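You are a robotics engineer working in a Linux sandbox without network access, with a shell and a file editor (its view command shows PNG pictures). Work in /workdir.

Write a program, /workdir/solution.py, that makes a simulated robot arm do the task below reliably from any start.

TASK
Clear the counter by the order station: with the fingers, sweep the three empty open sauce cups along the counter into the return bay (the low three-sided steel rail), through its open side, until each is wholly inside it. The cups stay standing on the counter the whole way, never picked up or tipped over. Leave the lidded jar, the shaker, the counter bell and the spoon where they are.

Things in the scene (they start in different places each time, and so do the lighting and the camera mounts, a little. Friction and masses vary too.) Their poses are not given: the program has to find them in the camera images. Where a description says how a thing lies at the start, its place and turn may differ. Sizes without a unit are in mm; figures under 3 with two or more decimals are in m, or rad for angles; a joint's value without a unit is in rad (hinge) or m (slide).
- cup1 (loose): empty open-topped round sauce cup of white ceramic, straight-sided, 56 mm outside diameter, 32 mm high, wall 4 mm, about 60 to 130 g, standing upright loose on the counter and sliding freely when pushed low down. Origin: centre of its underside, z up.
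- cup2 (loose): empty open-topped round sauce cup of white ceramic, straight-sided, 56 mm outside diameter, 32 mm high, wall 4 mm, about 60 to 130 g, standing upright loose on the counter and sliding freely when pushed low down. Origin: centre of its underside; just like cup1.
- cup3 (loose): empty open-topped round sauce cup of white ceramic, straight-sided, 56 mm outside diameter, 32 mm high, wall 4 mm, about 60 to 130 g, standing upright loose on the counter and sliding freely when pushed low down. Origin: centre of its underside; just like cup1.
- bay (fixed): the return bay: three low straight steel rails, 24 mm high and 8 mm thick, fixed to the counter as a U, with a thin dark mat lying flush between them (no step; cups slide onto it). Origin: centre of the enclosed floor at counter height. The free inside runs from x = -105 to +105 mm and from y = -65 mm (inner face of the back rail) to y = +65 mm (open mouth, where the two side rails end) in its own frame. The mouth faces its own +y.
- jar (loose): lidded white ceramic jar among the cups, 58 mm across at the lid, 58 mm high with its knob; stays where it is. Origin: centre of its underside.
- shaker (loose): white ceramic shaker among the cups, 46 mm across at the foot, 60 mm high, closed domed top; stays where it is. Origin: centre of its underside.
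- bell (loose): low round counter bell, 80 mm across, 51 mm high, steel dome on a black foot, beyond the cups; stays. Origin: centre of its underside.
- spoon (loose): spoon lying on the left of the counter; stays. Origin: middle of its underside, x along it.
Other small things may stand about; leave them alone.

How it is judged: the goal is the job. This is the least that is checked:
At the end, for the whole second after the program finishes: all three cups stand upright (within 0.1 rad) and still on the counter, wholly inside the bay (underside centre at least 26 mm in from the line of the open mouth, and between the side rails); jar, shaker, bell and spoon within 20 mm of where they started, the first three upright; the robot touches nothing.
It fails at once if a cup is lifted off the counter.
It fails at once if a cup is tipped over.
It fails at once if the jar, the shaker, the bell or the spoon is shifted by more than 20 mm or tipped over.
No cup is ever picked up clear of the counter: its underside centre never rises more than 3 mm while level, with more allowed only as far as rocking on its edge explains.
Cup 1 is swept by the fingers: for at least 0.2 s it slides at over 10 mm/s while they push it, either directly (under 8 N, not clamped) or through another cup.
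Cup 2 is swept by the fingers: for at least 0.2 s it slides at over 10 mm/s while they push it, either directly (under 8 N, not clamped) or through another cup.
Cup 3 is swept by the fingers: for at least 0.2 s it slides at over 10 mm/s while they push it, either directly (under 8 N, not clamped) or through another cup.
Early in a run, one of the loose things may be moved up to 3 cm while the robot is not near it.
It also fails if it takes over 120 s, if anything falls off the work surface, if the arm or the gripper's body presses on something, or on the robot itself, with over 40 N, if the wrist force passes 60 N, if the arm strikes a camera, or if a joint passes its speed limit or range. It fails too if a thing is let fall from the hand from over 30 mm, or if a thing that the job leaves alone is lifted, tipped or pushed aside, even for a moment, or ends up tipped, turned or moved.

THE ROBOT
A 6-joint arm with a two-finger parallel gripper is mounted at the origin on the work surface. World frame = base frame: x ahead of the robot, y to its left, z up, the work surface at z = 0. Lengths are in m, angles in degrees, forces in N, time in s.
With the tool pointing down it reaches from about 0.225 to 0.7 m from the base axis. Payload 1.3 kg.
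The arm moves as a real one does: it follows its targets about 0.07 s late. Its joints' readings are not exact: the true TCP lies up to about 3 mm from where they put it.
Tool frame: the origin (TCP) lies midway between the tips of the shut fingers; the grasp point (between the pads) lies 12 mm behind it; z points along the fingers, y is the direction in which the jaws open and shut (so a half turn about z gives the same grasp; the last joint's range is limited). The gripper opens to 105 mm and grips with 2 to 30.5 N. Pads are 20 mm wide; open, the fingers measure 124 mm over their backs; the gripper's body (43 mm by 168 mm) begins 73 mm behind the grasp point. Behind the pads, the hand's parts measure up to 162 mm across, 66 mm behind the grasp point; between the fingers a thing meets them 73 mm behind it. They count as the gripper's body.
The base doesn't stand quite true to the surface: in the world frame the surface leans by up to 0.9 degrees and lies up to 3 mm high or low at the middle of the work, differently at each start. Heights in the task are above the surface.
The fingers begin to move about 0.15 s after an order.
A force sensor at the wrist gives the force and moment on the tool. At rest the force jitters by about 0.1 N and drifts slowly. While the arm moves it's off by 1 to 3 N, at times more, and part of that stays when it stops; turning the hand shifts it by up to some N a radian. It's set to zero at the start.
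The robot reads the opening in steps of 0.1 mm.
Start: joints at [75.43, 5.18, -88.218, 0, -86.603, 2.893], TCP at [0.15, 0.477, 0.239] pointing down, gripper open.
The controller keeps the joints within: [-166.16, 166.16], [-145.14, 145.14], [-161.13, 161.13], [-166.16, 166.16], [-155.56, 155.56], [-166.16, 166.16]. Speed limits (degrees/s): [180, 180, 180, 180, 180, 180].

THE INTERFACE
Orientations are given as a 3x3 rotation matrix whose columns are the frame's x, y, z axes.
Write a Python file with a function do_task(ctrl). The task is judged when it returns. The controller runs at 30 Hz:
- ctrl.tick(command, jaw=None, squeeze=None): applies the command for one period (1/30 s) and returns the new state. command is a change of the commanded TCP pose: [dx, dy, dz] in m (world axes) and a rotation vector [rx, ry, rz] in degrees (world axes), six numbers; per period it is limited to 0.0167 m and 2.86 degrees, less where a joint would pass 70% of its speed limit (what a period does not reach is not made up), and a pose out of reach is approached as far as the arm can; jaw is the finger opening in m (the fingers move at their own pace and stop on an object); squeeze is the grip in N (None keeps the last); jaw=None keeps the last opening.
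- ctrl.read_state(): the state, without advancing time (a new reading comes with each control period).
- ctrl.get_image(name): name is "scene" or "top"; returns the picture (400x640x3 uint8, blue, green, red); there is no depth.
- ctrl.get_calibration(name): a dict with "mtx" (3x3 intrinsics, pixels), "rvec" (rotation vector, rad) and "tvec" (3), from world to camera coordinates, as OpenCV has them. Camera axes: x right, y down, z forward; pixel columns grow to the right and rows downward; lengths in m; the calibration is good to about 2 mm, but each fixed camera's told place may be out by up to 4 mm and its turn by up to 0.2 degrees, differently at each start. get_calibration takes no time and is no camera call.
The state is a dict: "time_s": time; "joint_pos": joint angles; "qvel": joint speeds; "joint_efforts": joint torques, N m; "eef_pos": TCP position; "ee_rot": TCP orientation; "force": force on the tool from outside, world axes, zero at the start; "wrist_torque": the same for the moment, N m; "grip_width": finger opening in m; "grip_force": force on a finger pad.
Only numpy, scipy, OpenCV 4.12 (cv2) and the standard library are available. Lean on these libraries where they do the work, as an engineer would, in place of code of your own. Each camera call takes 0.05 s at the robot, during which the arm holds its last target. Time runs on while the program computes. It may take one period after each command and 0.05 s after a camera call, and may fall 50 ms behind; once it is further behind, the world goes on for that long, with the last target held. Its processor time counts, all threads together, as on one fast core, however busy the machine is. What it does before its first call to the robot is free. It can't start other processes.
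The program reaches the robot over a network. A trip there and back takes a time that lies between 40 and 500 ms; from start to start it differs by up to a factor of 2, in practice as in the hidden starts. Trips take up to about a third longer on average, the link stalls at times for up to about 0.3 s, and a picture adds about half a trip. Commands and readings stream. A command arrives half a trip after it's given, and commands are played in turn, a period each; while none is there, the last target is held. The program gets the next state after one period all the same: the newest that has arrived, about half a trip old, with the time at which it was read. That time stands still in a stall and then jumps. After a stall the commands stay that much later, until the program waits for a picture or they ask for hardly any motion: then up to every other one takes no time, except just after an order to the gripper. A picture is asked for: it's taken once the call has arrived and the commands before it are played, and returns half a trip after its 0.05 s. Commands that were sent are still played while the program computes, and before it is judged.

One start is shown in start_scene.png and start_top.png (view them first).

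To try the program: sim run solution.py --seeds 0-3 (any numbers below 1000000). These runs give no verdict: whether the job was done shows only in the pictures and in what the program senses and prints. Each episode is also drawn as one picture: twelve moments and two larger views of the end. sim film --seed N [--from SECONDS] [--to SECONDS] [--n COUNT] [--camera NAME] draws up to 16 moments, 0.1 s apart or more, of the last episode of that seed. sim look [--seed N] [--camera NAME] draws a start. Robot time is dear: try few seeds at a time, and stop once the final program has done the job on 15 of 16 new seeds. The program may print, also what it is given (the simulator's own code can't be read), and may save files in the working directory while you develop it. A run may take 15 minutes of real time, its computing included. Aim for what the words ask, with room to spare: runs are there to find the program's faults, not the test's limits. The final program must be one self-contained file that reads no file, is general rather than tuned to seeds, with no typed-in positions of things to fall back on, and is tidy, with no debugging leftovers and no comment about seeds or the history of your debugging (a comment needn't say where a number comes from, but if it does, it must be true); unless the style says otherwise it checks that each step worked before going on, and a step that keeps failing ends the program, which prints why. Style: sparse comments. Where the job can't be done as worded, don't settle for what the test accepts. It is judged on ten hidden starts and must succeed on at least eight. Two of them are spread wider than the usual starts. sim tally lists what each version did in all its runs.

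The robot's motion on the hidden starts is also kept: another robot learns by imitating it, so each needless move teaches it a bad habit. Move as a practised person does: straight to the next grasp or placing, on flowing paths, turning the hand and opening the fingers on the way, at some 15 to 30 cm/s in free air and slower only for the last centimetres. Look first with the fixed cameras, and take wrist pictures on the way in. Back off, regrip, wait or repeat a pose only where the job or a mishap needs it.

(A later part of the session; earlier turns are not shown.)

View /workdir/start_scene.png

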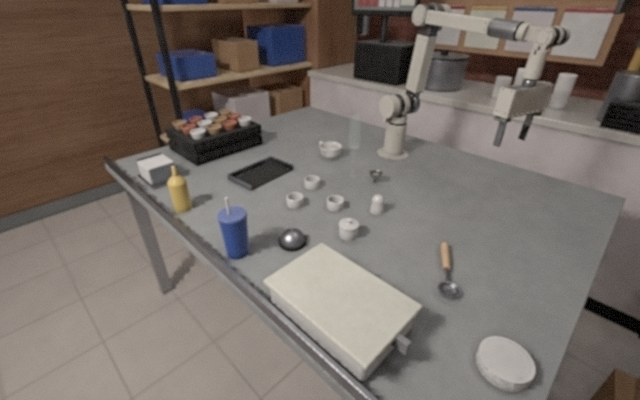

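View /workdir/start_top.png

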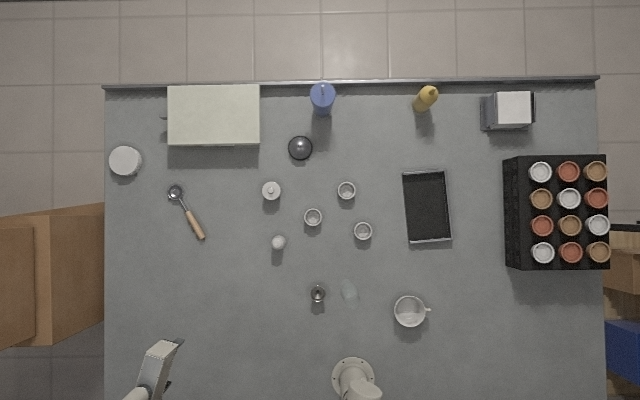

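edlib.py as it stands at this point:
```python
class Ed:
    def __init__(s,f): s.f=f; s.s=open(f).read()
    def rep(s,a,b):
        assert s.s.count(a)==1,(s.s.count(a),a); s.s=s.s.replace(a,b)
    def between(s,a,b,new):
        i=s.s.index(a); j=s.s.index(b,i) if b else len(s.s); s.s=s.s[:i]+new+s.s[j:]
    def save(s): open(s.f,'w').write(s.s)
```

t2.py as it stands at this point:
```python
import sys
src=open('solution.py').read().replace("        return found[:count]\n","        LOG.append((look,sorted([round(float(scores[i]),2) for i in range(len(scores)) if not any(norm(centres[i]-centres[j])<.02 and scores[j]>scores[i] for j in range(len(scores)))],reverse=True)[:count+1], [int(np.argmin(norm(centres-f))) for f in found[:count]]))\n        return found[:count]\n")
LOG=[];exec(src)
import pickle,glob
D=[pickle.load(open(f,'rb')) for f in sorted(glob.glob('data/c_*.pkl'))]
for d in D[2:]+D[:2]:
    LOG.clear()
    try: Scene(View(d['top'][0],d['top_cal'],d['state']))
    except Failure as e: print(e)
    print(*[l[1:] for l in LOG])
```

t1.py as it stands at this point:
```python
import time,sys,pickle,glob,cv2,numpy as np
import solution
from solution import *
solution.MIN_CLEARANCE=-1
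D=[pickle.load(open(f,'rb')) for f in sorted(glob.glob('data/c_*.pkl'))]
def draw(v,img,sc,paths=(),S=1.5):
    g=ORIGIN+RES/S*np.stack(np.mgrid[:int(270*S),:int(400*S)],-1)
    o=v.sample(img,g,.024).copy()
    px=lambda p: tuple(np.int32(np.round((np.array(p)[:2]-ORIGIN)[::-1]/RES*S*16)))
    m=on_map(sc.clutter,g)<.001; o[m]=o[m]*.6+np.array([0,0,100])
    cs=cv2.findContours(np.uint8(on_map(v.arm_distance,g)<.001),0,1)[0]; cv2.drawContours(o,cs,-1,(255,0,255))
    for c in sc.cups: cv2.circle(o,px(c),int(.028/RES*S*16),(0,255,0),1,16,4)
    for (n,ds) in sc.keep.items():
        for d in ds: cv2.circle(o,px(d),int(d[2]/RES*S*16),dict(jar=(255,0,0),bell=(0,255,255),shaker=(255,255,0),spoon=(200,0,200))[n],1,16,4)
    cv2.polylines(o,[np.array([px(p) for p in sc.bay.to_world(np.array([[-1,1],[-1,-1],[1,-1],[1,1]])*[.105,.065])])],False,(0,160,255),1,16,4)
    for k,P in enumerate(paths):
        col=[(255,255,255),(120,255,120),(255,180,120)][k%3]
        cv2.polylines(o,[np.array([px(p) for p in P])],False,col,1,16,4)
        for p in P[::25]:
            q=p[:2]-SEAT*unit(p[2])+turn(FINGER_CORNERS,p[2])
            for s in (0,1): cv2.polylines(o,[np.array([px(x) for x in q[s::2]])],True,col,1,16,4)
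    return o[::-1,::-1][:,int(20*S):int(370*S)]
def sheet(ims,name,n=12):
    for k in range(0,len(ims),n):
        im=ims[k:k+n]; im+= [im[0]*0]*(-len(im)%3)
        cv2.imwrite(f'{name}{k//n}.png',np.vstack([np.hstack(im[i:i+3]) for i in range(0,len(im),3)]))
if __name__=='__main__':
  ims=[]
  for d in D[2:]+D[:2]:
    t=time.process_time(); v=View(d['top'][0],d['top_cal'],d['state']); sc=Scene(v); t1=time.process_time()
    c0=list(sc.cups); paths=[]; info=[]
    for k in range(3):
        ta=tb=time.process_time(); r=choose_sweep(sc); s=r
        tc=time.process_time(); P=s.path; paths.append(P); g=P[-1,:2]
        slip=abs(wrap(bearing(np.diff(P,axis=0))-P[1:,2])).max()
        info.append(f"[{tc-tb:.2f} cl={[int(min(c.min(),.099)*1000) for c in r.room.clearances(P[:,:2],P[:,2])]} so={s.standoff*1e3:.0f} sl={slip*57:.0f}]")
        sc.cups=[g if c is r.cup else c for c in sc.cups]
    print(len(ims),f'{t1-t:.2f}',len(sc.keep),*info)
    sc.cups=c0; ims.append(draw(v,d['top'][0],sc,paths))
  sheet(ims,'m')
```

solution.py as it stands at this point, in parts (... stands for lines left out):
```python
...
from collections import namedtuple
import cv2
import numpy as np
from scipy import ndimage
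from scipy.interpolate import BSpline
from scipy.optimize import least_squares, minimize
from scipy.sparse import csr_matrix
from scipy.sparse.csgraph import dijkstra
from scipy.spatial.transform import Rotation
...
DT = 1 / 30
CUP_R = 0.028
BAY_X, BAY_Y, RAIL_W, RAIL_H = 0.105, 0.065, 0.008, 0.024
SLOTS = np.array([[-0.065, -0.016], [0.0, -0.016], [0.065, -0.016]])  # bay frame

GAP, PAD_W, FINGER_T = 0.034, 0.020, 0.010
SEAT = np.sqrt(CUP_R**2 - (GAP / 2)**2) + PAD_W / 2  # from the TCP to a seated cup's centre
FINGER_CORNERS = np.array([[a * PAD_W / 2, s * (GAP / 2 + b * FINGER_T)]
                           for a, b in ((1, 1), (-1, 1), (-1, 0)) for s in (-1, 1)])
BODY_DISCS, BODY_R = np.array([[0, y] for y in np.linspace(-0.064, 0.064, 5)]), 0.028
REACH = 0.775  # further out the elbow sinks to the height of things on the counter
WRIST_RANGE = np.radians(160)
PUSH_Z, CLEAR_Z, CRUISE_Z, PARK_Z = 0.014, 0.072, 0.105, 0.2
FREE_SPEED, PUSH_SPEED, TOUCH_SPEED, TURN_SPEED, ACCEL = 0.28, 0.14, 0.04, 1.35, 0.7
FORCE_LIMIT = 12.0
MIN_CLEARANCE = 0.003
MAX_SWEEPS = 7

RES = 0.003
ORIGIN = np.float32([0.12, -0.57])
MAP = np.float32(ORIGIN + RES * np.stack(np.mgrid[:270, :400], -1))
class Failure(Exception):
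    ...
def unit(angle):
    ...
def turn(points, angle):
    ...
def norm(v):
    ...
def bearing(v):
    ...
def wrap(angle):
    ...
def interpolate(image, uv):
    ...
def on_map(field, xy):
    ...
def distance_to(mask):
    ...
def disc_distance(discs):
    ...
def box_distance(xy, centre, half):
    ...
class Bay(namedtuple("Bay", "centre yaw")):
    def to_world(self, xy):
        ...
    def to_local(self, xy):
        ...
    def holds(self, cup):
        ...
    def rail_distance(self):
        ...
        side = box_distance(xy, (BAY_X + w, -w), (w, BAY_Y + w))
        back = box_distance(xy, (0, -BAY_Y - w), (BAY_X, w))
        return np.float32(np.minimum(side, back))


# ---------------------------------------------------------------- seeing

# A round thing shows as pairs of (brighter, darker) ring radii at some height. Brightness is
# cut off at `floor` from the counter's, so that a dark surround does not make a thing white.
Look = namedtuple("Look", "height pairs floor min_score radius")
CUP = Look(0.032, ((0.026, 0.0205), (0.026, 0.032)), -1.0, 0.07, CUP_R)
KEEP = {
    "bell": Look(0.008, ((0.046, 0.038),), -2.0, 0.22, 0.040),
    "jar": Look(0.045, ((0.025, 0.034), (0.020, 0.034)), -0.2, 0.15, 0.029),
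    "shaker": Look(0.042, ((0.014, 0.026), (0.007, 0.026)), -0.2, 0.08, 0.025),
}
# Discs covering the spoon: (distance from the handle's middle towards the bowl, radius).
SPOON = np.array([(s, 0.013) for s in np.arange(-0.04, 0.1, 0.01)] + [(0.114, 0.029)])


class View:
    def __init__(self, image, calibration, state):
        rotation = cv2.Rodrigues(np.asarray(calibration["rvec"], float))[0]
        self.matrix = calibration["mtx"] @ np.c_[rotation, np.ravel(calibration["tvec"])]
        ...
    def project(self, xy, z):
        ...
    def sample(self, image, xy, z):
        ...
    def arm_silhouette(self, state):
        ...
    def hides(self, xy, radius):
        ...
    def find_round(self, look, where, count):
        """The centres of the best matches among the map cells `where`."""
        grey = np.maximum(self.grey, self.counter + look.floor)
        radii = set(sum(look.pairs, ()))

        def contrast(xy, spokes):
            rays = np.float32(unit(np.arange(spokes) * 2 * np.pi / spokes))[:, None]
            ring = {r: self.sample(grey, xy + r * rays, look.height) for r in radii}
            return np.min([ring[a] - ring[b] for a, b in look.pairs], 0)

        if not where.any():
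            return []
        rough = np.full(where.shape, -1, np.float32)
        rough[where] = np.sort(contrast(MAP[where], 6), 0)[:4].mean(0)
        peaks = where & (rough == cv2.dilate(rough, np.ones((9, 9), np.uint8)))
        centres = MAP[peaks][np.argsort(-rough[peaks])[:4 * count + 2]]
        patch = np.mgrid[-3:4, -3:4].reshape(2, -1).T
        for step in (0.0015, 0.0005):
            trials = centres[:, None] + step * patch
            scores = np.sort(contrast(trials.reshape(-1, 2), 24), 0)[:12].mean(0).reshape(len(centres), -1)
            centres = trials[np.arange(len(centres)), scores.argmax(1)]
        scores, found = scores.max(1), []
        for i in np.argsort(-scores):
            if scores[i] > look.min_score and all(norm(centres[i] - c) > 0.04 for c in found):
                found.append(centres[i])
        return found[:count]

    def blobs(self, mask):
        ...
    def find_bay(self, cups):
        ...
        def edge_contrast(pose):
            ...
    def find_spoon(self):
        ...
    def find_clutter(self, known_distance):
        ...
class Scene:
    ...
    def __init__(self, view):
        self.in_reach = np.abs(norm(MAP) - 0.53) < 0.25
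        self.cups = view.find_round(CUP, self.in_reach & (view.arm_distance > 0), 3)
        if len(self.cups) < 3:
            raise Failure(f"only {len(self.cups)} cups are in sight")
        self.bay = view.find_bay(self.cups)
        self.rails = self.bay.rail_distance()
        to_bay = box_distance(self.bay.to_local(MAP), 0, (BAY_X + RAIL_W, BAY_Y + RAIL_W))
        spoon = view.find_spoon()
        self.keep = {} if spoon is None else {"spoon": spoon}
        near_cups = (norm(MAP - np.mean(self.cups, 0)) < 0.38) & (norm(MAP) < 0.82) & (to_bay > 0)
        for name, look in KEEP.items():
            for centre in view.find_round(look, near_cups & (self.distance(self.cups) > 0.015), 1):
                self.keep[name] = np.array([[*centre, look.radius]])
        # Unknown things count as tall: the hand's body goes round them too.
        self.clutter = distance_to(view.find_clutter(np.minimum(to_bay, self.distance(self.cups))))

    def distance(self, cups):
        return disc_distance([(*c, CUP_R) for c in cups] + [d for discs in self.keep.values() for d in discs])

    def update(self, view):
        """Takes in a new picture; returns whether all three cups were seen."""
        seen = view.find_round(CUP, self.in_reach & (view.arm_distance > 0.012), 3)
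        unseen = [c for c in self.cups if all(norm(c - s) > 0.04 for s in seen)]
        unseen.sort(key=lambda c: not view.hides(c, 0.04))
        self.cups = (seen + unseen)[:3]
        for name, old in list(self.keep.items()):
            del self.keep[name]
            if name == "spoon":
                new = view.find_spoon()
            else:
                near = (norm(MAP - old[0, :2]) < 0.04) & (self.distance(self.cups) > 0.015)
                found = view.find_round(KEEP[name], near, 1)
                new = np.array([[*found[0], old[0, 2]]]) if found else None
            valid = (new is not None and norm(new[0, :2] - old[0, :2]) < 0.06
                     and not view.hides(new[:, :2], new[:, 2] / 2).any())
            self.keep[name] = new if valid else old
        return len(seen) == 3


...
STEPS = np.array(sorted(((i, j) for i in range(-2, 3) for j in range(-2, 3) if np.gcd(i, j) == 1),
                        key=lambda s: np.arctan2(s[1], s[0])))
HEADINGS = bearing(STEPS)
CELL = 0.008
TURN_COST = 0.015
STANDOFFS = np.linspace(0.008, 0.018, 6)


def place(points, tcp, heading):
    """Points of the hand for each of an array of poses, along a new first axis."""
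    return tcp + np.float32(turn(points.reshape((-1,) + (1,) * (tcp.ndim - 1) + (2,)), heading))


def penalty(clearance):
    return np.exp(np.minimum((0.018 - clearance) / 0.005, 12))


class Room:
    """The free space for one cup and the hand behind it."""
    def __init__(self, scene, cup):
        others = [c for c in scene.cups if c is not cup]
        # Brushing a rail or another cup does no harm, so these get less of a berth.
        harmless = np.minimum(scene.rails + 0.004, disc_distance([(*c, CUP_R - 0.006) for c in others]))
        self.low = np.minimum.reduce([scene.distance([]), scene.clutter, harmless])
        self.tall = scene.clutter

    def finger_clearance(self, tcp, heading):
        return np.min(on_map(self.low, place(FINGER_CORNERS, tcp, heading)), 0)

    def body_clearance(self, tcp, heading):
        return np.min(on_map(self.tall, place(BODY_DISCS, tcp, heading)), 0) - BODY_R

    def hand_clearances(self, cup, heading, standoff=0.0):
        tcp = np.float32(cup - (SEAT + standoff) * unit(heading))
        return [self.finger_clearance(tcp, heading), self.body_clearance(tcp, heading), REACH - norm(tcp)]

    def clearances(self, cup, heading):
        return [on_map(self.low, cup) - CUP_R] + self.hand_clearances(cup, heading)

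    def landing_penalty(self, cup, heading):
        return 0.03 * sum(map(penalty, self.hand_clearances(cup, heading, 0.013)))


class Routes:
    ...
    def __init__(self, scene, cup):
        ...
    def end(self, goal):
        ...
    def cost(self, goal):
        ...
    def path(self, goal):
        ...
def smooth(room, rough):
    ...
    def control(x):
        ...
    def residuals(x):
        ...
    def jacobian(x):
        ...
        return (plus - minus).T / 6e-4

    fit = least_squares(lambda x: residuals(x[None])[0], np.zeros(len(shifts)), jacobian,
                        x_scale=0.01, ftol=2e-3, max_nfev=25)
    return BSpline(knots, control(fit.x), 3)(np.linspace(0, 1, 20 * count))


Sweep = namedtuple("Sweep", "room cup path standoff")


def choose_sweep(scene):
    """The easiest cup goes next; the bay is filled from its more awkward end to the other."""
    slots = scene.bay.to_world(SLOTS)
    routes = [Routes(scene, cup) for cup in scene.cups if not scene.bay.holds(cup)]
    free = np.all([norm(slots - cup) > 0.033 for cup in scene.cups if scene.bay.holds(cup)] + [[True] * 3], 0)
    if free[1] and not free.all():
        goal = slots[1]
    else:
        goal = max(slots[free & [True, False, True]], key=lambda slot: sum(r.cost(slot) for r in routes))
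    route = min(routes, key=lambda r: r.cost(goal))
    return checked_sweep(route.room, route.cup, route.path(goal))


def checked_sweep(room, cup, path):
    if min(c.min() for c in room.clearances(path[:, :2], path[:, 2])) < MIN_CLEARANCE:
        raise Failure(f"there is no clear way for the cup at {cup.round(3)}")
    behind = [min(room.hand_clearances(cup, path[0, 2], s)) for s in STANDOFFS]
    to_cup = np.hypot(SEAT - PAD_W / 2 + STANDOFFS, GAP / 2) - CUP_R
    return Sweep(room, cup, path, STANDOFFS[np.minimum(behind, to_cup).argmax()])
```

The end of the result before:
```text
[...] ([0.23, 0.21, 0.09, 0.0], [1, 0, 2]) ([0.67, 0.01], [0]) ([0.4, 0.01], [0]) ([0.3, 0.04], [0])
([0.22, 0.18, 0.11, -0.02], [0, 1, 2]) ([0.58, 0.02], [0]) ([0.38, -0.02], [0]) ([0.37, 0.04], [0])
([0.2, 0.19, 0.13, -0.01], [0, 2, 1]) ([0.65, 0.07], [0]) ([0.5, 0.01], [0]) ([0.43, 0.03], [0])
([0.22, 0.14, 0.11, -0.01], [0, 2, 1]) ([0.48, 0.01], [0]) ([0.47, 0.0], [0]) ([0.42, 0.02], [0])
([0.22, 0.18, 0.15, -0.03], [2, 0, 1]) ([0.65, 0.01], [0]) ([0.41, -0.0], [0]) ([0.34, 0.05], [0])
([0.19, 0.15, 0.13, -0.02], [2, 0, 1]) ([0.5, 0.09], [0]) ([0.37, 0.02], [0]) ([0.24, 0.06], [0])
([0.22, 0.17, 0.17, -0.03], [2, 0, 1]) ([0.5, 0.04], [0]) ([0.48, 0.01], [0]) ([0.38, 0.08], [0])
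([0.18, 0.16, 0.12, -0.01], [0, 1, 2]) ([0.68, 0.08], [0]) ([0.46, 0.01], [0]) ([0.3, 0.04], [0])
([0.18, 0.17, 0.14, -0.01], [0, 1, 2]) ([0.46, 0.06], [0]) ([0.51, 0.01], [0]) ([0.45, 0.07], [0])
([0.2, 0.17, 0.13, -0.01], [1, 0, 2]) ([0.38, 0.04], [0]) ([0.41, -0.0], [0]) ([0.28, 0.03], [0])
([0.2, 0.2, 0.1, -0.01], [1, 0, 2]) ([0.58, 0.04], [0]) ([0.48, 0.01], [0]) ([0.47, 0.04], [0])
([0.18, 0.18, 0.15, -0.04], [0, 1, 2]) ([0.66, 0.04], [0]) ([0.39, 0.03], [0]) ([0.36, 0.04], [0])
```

```bash
cd /workdir; python3 - <<'E'
from edlib import Ed
e=Ed('solution.py')
e.between("# A round thing","# Discs covering",'''# A round thing shows as pairs of (brighter, darker) ring radii at some height. Brightness is
# cut off at `floor` from the counter's, so that a dark surround does not make a thing white.
# It is scored on the weakest `share` of its outline.
Look = namedtuple("Look", "height pairs floor share min_score radius")
CUP = Look(0.032, ((0.026, 0.0205), (0.026, 0.032)), -1.0, 0.75, 0.09, CUP_R)
KEEP = {
    "bell": Look(0.008, ((0.046, 0.038),), -2.0, 0.5, 0.2, 0.040),
    "jar": Look(0.045, ((0.025, 0.034), (0.020, 0.034)), -0.2, 0.5, 0.18, 0.029),
    "shaker": Look(0.042, ((0.014, 0.026), (0.007, 0.026)), -0.2, 0.5, 0.11, 0.025),
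}
''')
e.rep('''            return np.min([ring[a] - ring[b] for a, b in look.pairs], 0)
''','''            steps = np.sort([ring[a] - ring[b] for a, b in look.pairs], 1)
            return steps[:, :round(look.share * spokes)].mean(1).min(0)
''')
e.rep("np.sort(contrast(MAP[where], 6), 0)[:4].mean(0)","contrast(MAP[where], 8)")
e.rep("np.sort(contrast(trials.reshape(-1, 2), 24), 0)[:12].mean(0).reshape","contrast(trials.reshape(-1, 2), 24).reshape")
e.rep("        self.clutter = distance_to(view.find_clutter(np.minimum(to_bay, self.distance(self.cups))))","""        known = np.minimum.reduce([to_bay, self.distance(self.cups), view.arm_distance])
        self.clutter = distance_to(view.find_clutter(known))""")
e.rep("    def update(self, view):",'''    def places(self):
        return np.vstack(self.cups + [discs[[0, -1], :2] for discs in self.keep.values()])

    def cleared(self):
        return all(self.bay.holds(cup) for cup in self.cups)

    def update(self, view):''')
e.between("    free = np.all(","    route = min(",'''    taken = {norm(slots - cup).argmin() for cup in scene.cups if scene.bay.holds(cup)}
    if taken and 1 not in taken:
        goal = slots[1]
    else:
        goal = max((slots[k] for k in {0, 2} - taken), key=lambda slot: sum(r.cost(slot) for r in routes))
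''')
e.rep('''    return checked_sweep(route.room, route.cup, route.path(goal))


def checked_sweep(room, cup, path):
''','''    room, cup, path = route.room, route.cup, route.path(goal)
''')
e.rep('Sweep = namedtuple("Sweep", "room cup path standoff")','Sweep = namedtuple("Sweep", "cup path standoff")')
e.rep("return Sweep(room, cup,","return Sweep(cup,")
e.between("    def finger_clearance","    def clearances",'''    def hand_clearances(self, cup, heading, standoff=0.0):
        tcp = np.float32(cup - (SEAT + standoff) * unit(heading))
        fingers = on_map(self.low, place(FINGER_CORNERS, tcp, heading)).min(0)
        return [fingers, body_clearance(self.tall, tcp, heading), REACH - norm(tcp)]

''')
e.rep("def penalty(",'''def body_clearance(tall, tcp, heading):
    return on_map(tall, place(BODY_DISCS, tcp, heading)).min(0) - BODY_R


def penalty(''')
e.rep("PUSH_Z, CLEAR_Z, CRUISE_Z, PARK_Z = 0.014, 0.072, 0.105, 0.2","PUSH_Z, CLEAR_Z, PARK_Z = 0.014, 0.076, 0.2")
e.rep("FREE_SPEED, PUSH_SPEED, TOUCH_SPEED, TURN_SPEED, ACCEL = 0.28, 0.14, 0.04, 1.35, 0.7","FREE_SPEED, LAND_SPEED, TOUCH_SPEED, PUSH_SPEED = 0.28, 0.12, 0.045, 0.15\nTURN_SPEED, ACCEL = 1.35, 0.8")
e.rep("np.radians(160)","np.radians(162)")
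e.s+='''

# ---------------------------------------------------------------- moving
# A track is an array of rows: TCP x, y, z, the hand's yaw, and the speed allowed there.

def curve(points, yaw, speed, count=20):
    degree = len(points) - 1
    xyz = BSpline(np.repeat([0.0, 1.0], degree + 1), np.array(points), degree)(np.linspace(0, 1, count))
    return np.c_[xyz, np.full(count, yaw), np.full(count, speed)]


def hop(scene, start, end):
    """An arch above the low things from one pose to another, bowed sideways round tall ones."""
    across = end[:2] - start[:2]
    top = CLEAR_Z + np.clip(0.3 * norm(across), 0.02, 0.08)
    track = curve([start[:3], [*start[:2], max(top, start[2])], [*end[:2], max(top, end[2])], end[:3]],
                  0, FREE_SPEED, 120)
    u = np.linspace(0, 1, len(track))
    progress = u * u * (3 - 2 * u)
    track[:, 3] = start[3] + (end[3] - start[3]) * progress
    bows = np.linspace(-0.2, 0.2, 41)
    tcp = track[:, :2] + np.multiply.outer(np.outer(bows, 4 * progress * (1 - progress)),
                                           unit(bearing(across) + np.pi / 2))
    crowding = penalty(body_clearance(scene.clutter, tcp, track[:, 3]) - 0.015) + penalty(REACH - norm(tcp))
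    track[:, :2] = tcp[(crowding.mean(1) + 5 * np.abs(bows)).argmin()]
    return track


def push_track(sweep, yaw_now):
    """The way down behind the cup and along its path, as far as the last joint's range allows."""
    heading = sweep.path[:, 2]
    tcp = sweep.path[:, :2] - SEAT * unit(heading)
    options = []
    for half_turns in range(-3, 4):
        yaw = heading + half_turns * np.pi
        within = np.abs(bearing(tcp) + np.arcsin(0.025 / norm(tcp)) - yaw) < WRIST_RANGE
        options.append((np.cumprod(within).sum(), -abs(yaw[0] - yaw_now), yaw))
    count, _, yaw = max(options, key=lambda option: option[:2])
    travelled = np.r_[0, np.cumsum(norm(np.diff(tcp, axis=0)))]
    speed = np.where(travelled < 0.005, TOUCH_SPEED, PUSH_SPEED)
    push = np.c_[tcp, np.full(len(tcp), PUSH_Z), yaw, speed][:count]
    ahead = unit(heading[0])
    spot = tcp[0] - sweep.standoff * ahead
    low, level = [*spot, PUSH_Z + 0.012], [*(spot + 0.008 * ahead), PUSH_Z]
    track = np.vstack([curve([[*spot, CLEAR_Z], low], yaw[0], LAND_SPEED),
                       curve([low, [*spot, PUSH_Z], level], yaw[0], LAND_SPEED),
                       curve([level, push[0, :3]], yaw[0], TOUCH_SPEED), push])
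    return track, sweep.path[count - 1]


def timed(track):
    """The track's poses, one per control period, starting and ending at rest."""
    scaled = track[:, :4] * (1, 1, 1, 0.05)
    keep = np.r_[True, norm(np.diff(scaled, axis=0)) > 1e-6]
    track, step = track[keep], np.diff(scaled[keep], axis=0)
    ds = norm(step)
    tangent = step / ds[:, None]
    bend = ndimage.uniform_filter1d(norm(np.diff(tangent, axis=0)), 5) / ndimage.uniform_filter1d(ds[1:], 5)
    limit = np.minimum.reduce([track[1:-1, 4], np.sqrt(ACCEL / (np.abs(bend) + 1e-6)),
                               TURN_SPEED * 0.05 / (np.abs(tangent[1:, 3]) + 1e-6)])
    square, gain = np.r_[0, limit**2, 0], 2 * ACCEL * np.r_[0, np.cumsum(ds)]
    square = np.minimum(gain + np.minimum.accumulate(square - gain),
                        np.minimum.accumulate((square + gain)[::-1])[::-1] - gain)
    speed = np.sqrt(np.maximum(square, 0))
    times = np.r_[0, np.cumsum(2 * ds / (speed[1:] + speed[:-1]))]
    ticks = np.arange(0, times[-1] + 2 * DT, DT)
    poses = np.transpose([np.interp(ticks, times, column) for column in track[:, :4].T])
    return np.vstack([ndimage.uniform_filter1d(poses, 3, 0, mode="nearest"), poses[-1]])


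def hand_rotation(yaw):
    return Rotation.from_euler("xz", [np.pi, yaw])


class Robot:
    def __init__(self, ctrl):
        self.ctrl = ctrl
        self.calibration = ctrl.get_calibration("top")
        state = ctrl.read_state()
        self.pose = np.r_[state["eef_pos"], bearing(state["ee_rot"][:2, 0])]
        self.rotation = Rotation.from_matrix(state["ee_rot"])
        self.heading = None  # the way the fork faces while it is down at a cup

    def step(self, pose):
        rotation = hand_rotation(pose[3])
        spin = (rotation * self.rotation.inv()).as_rotvec(degrees=True)
        state = self.ctrl.tick([*(pose[:3] - self.pose[:3]), *spin], jaw=GAP)
        self.pose, self.rotation = pose.copy(), rotation
        return state

    def follow(self, track):
        """Returns False, having backed out, if the hand meets resistance."""
        poses = timed(track)
        rest = self.ctrl.read_state()["force"]
        for i, pose in enumerate(poses):
            if norm(self.step(pose)["force"] - rest) > FORCE_LIMIT:
                for back in poses[i::-1][:20]:
                    self.step(back)
                return False
        return True

    def look(self):
        image = self.ctrl.get_image("top")
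        state = self.ctrl.read_state()
        # What the controller drops from a command is not made up, so catch up with any shortfall.
        if norm(state["eef_pos"] - self.pose[:3]) > 0.004 and np.abs(state["qvel"]).max() < 2:
            self.pose[:3] = state["eef_pos"]
        return View(image, self.calibration, state)

    def way_to(self, scene, end):
        """Lets go of the cup, rises clear of the low things and hops to a pose."""
        parts, start = [], self.pose
        if start[2] < CLEAR_Z:
            spot = start[:2] - (0 if self.heading is None else 0.007 * unit(self.heading))
            low, clear = [*spot, min(start[2] + 0.014, CLEAR_Z)], [*spot, CLEAR_Z]
            parts = [curve([start[:3], [*spot, start[2]], low], start[3], LAND_SPEED),
                     curve([low, clear], start[3], FREE_SPEED)]
            start = np.r_[clear, start[3]]
        self.heading = None
        return np.vstack(parts + [hop(scene, start, end)])

    def approach(self, scene, sweep):
        """Goes most of the way to the cup, stopping where the arm does not yet hide it."""
        landing = push_track(sweep, self.pose[3])[0][0]
        track = self.way_to(scene, landing)
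        track = track[norm(track[:, :2] - landing[:2]) > 0.11]
        if len(track) > 10 and not self.follow(track):
            raise Failure("the hand met something on the way to the cups")

    def sweep(self, scene, sweep):
        push, end = push_track(sweep, self.pose[3])
        if not self.follow(np.vstack([self.way_to(scene, push[0]), push])):
            print("The hand met resistance and backed out.")
            return False
        self.heading = end[2]
        scene.cups = [cup for cup in scene.cups if cup is not sweep.cup] + [end[:2]]
        return True

    def withdraw(self, scene):
        """Lifts the hand to just behind the bay, where it hides neither the bay nor the cups."""
        end = np.r_[scene.bay.to_world(np.array([0, -BAY_Y])), PARK_Z, self.pose[3]]
        if norm(end - self.pose) > 0.01:
            swing = bearing(end[:2]) + 0.05
            end[3] = np.clip(end[3], swing - WRIST_RANGE, swing + WRIST_RANGE)
            if not self.follow(self.way_to(scene, end)):
                raise Failure("the hand met something while withdrawing")


# ---------------------------------------------------------------- the job

def survey(robot):
    for tries_left in (2, 1, 0):
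        try:
            return Scene(robot.look())
        except Failure:
            if not tries_left:
                raise


def clear_counter(robot, scene):
    sweep, before = choose_sweep(scene), scene.places()
    robot.approach(scene, sweep)
    scene.update(robot.look())
    if norm(scene.places()[:, None] - before).min(1).max() > 0.004:
        sweep = choose_sweep(scene)
    else:
        sweep = sweep._replace(cup=min(scene.cups, key=lambda cup: norm(cup - sweep.cup)))
    for _ in range(MAX_SWEEPS):
        swept = robot.sweep(scene, sweep)
        if swept and not scene.cleared():
            scene.update(robot.look())
        if not swept or scene.cleared():
            robot.withdraw(scene)
            if not any(scene.update(robot.look()) for _ in range(3)):
                raise Failure("not all three cups are in sight")
            if scene.cleared():
                return
        sweep = choose_sweep(scene)
    raise Failure(f"a cup is still outside the bay after {MAX_SWEEPS} sweeps")


def do_task(ctrl):
    robot = Robot(ctrl)
    try:
        clear_counter(robot, survey(robot))
        print("All three cups are in the bay.")
    except Failure as why:
        print(f"Stopped: {why}.")
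'''
e.save()
e=Ed('t1.py'); e.rep("r.room.clearances","Room(sc,r.cup).clearances"); e.save()
E
export OMP_NUM_THREADS=1 OPENBLAS_NUM_THREADS=1; python3 t2.py | cut -c1-130; python3 t1.py
```

```text
([0.28, 0.27, 0.27, -0.0], [0, 2, 1]) ([0.69, 0.06], [0]) ([0.5, 0.04], [0]) ([0.38, 0.06], [0])
([0.34, 0.32, 0.31, 0.01], [0, 1, 2]) ([0.65, 0.05], [0]) ([0.35, 0.01], [0]) ([0.28, 0.07], [0])
([0.25, 0.24, 0.19, -0.0], [1, 0, 2]) ([0.7, 0.05], [0]) ([0.45, 0.14], [0]) ([0.31, 0.04], [0])
([0.32, 0.3, 0.29, 0.07], [1, 0, 2]) ([0.63, 0.06], [0]) ([0.5, 0.02], [0]) ([0.32, 0.05], [0])
([0.25, 0.22, 0.2, 0.01], [0, 2, 1]) ([0.53, 0.05], [0]) ([0.43, 0.01], [0]) ([0.33, 0.04], [0])
([0.32, 0.28, 0.27, 0.08], [0, 1, 2]) ([0.64, 0.04], [0]) ([0.47, 0.03], [0]) ([0.38, 0.04], [0])
([0.3, 0.28, 0.28, 0.0], [1, 0, 2]) ([0.58, 0.06], [0]) ([0.42, 0.03], [0]) ([0.31, 0.07], [0])
([0.33, 0.3, 0.27, 0.04], [1, 0, 2]) ([0.68, 0.05], [0]) ([0.46, 0.21], [0]) ([0.35, 0.06], [0])
([0.27, 0.25, 0.25, 0.01], [2, 0, 1]) ([0.63, 0.05], [0]) ([0.42, 0.01], [0]) ([0.31, 0.04], [0])
([0.3, 0.29, 0.26, 0.02], [0, 1, 2]) ([0.73, 0.04], [0]) ([0.36, 0.16], [0]) ([0.34, 0.04], [0])
([0.31, 0.3, 0.27, -0.0], [1, 2, 0]) ([0.69, 0.04], [0]) ([0.39, 0.01], [0]) ([0.38, 0.02], [0])
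([0.27, 0.21, 0.21, 0.0], [0, 1, 2]) ([0.51, 0.08], [0]) ([0.35, 0.05], [0]) ([0.22, 0.09], [0])
([0.31, 0.27, 0.25, 0.01], [0, 1, 2]) ([0.65, 0.06], [0]) ([0.49, 0.02], [0]) ([0.28, 0.06], [0])
([0.26, 0.25, 0.21, 0.01], [1, 0, 2]) ([0.46, 0.06], [0]) ([0.48, 0.07], [0]) ([0.33, 0.05], [0])
([0.34, 0.33, 0.33, 0.06], [0, 1, 2]) ([0.67, 0.05], [0]) ([0.4, 0.02], [0]) ([0.3, 0.04], [0])
([0.29, 0.27, 0.23, 0.01], [0, 1, 2]) ([0.58, 0.04], [0]) ([0.38, 0.01], [0]) ([0.37, 0.05], [0])
([0.26, 0.24, 0.19, 0.01], [2, 0, 1]) ([0.65, 0.07], [0]) ([0.51, 0.01], [0]) ([0.43, 0.05], [0])
([0.29, 0.23, 0.22, 0.02], [0, 2, 1]) ([0.48, 0.05], [0]) ([0.47, 0.01], [0]) ([0.42, 0.03], [0])
([0.3, 0.27, 0.26, -0.0], [0, 1, 2]) ([0.65, 0.04], [0]) ([0.41, 0.01], [0]) ([0.34, 0.05], [0])
([0.26, 0.25, 0.22, 0.0], [0, 1, 2]) ([0.5, 0.09], [0]) ([0.37, 0.02], [0]) ([0.24, 0.06], [0])
([0.35, 0.32, 0.29, 0.01], [1, 0, 2]) ([0.5, 0.06], [0]) ([0.48, 0.02], [0]) ([0.38, 0.08], [0])
([0.27, 0.25, 0.25, 0.01], [1, 2, 0]) ([0.68, 0.09], [0]) ([0.46, 0.02], [0]) ([0.3, 0.02], [0])
([0.34, 0.26, 0.23, 0.0], [0, 1, 2]) ([0.46, 0.06], [0]) ([0.51, 0.02], [0]) ([0.45, 0.07], [0])
([0.29, 0.28, 0.28, 0.02], [0, 1, 2]) ([0.38, 0.05], [0]) ([0.41, 0.01], [0]) ([0.28, 0.03], [0])
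([0.27, 0.26, 0.19, 0.0], [0, 1, 2]) ([0.58, 0.05], [0]) ([0.48, 0.02], [0]) ([0.47, 0.05], [0])
([0.34, 0.32, 0.32, -0.0], [0, 2, 1]) ([0.66, 0.05], [0]) ([0.39, 0.04], [0]) ([0.36, 0.06], [0])
0 0.49 4 [0.41 cl=[16, 23, 68, 31] so=18 sl=7] [0.28 cl=[15, 27, 98, 99] so=18 sl=3] [0.18 cl=[14, 18, 50, 99] so=18 sl=4]
1 0.50 4 [0.28 cl=[16, 30, 98, 99] so=18 sl=2] [0.29 cl=[14, 18, 65, 99] so=18 sl=8] [0.33 cl=[14, 18, 95, 99] so=18 sl=4]
2 0.46 4 [0.33 cl=[15, 30, 49, 39] so=18 sl=2] [0.25 cl=[15, 25, 79, 99] so=18 sl=5] [0.29 cl=[14, 18, 51, 99] so=18 sl=3]
3 0.44 4 [0.46 cl=[15, 29, 57, 57] so=18 sl=1] [0.43 cl=[15, 20, 99, 99] so=18 sl=7] [0.37 cl=[14, 18, 62, 99] so=18 sl=4]
4 0.44 4 [0.35 cl=[15, 30, 25, 99] so=18 sl=5] [0.33 cl=[14, 28, 36, 99] so=18 sl=2] [0.22 cl=[14, 18, 36, 37] so=18 sl=5]
5 0.44 4 [0.40 cl=[15, 34, 99, 99] so=18 sl=1] [0.36 cl=[14, 29, 86, 99] so=18 sl=2] [0.38 cl=[13, 18, 67, 63] so=18 sl=4]
6 0.42 4 [0.24 cl=[16, 30, 99, 99] so=18 sl=2] [0.23 cl=[15, 37, 95, 42] so=18 sl=2] [0.35 cl=[14, 18, 40, 99] so=18 sl=6]
7 0.45 4 [0.24 cl=[16, 30, 93, 99] so=18 sl=3] [0.25 cl=[14, 22, 99, 99] so=18 sl=7] [0.24 cl=[14, 18, 69, 99] so=18 sl=3]
8 0.37 4 [0.39 cl=[16, 19, 17, 99] so=18 sl=4] [0.31 cl=[15, 20, 17, 99] so=18 sl=4] [0.27 cl=[14, 18, 17, 49] so=18 sl=4]
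9 0.29 4 [0.24 cl=[16, 27, 70, 99] so=18 sl=5] [0.22 cl=[15, 32, 72, 99] so=18 sl=2] [0.23 cl=[13, 18, 44, 99] so=18 sl=3]
10 0.38 4 [0.28 cl=[15, 30, 65, 99] so=18 sl=2] [0.26 cl=[15, 31, 69, 99] so=18 sl=2] [0.23 cl=[14, 18, 43, 74] so=18 sl=2]
11 0.30 4 [0.14 cl=[15, 31, 99, 99] so=18 sl=3] [0.10 cl=[15, 33, 99, 99] so=18 sl=2] [0.09 cl=[13, 18, 54, 99] so=18 sl=2]
12 0.28 4 [0.19 cl=[16, 34, 99, 99] so=18 sl=1] [0.17 cl=[15, 27, 99, 80] so=18 sl=4] [0.20 cl=[14, 18, 84, 99] so=18 sl=5]
13 0.32 4 [0.24 cl=[16, 30, 40, 99] so=18 sl=2] [0.27 cl=[14, 32, 52, 99] so=18 sl=2] [0.17 cl=[14, 18, 57, 98] so=18 sl=4]
14 0.48 4 [0.45 cl=[16, 31, 60, 99] so=18 sl=1] [0.39 cl=[15, 32, 46, 99] so=18 sl=2] [0.32 cl=[14, 18, 43, 99] so=18 sl=3]
15 0.50 4 [0.40 cl=[16, 30, 94, 99] so=18 sl=2] [0.39 cl=[15, 29, 94, 99] so=18 sl=2] [0.38 cl=[14, 18, 35, 99] so=18 sl=4]
16 0.43 4 [0.31 cl=[16, 36, 34, 77] so=18 sl=1] [0.28 cl=[14, 36, 32, 81] so=18 sl=2] [0.30 cl=[14, 18, 35, 71] so=18 sl=3]
17 0.42 4 [0.32 cl=[15, 26, 99, 99] so=18 sl=5] [0.27 cl=[14, 31, 61, 99] so=18 sl=2] [0.29 cl=[14, 18, 43, 81] so=18 sl=3]
18 0.48 4 [0.35 cl=[15, 30, 99, 99] so=18 sl=2] [0.32 cl=[15, 33, 60, 93] so=18 sl=2] [0.34 cl=[13, 18, 75, 84] so=18 sl=3]
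19 0.41 4 [0.15 cl=[16, 31, 99, 99] so=18 sl=2] [0.08 cl=[15, 36, 99, 99] so=18 sl=2] [0.08 cl=[14, 18, 90, 46] so=18 sl=2]
20 0.29 4 [0.30 cl=[16, 30, 99, 99] so=18 sl=2] [0.30 cl=[14, 29, 99, 99] so=18 sl=3] [0.31 cl=[14, 18, 53, 99] so=18 sl=3]
21 0.39 4 [0.35 cl=[16, 39, 79, 46] so=18 sl=1] [0.40 cl=[12, 15, 82, 99] so=18 sl=3] [0.48 cl=[12, 14, 50, 99] so=18 sl=3]
22 0.39 4 [0.43 cl=[16, 29, 66, 64] so=16 sl=4] [0.32 cl=[15, 31, 99, 99] so=18 sl=4] [0.33 cl=[14, 18, 94, 99] so=18 sl=4]
23 0.42 4 [0.35 cl=[15, 33, 99, 99] so=18 sl=1] [0.35 cl=[15, 35, 55, 99] so=18 sl=2] [0.26 cl=[14, 18, 72, 99] so=18 sl=4]
24 0.38 4 [0.29 cl=[16, 16, 15, 99] so=18 sl=7] [0.21 cl=[15, 19, 13, 99] so=18 sl=6] [0.19 cl=[14, 18, 13, 99] so=18 sl=7]
25 0.42 4 [0.49 cl=[15, 29, 28, 99] so=18 sl=2] [0.48 cl=[15, 23, 99, 93] so=18 sl=2] [0.31 cl=[13, 18, 99, 99] so=18 sl=2]
```

View /workdir/m0.png

View /workdir/m1.png

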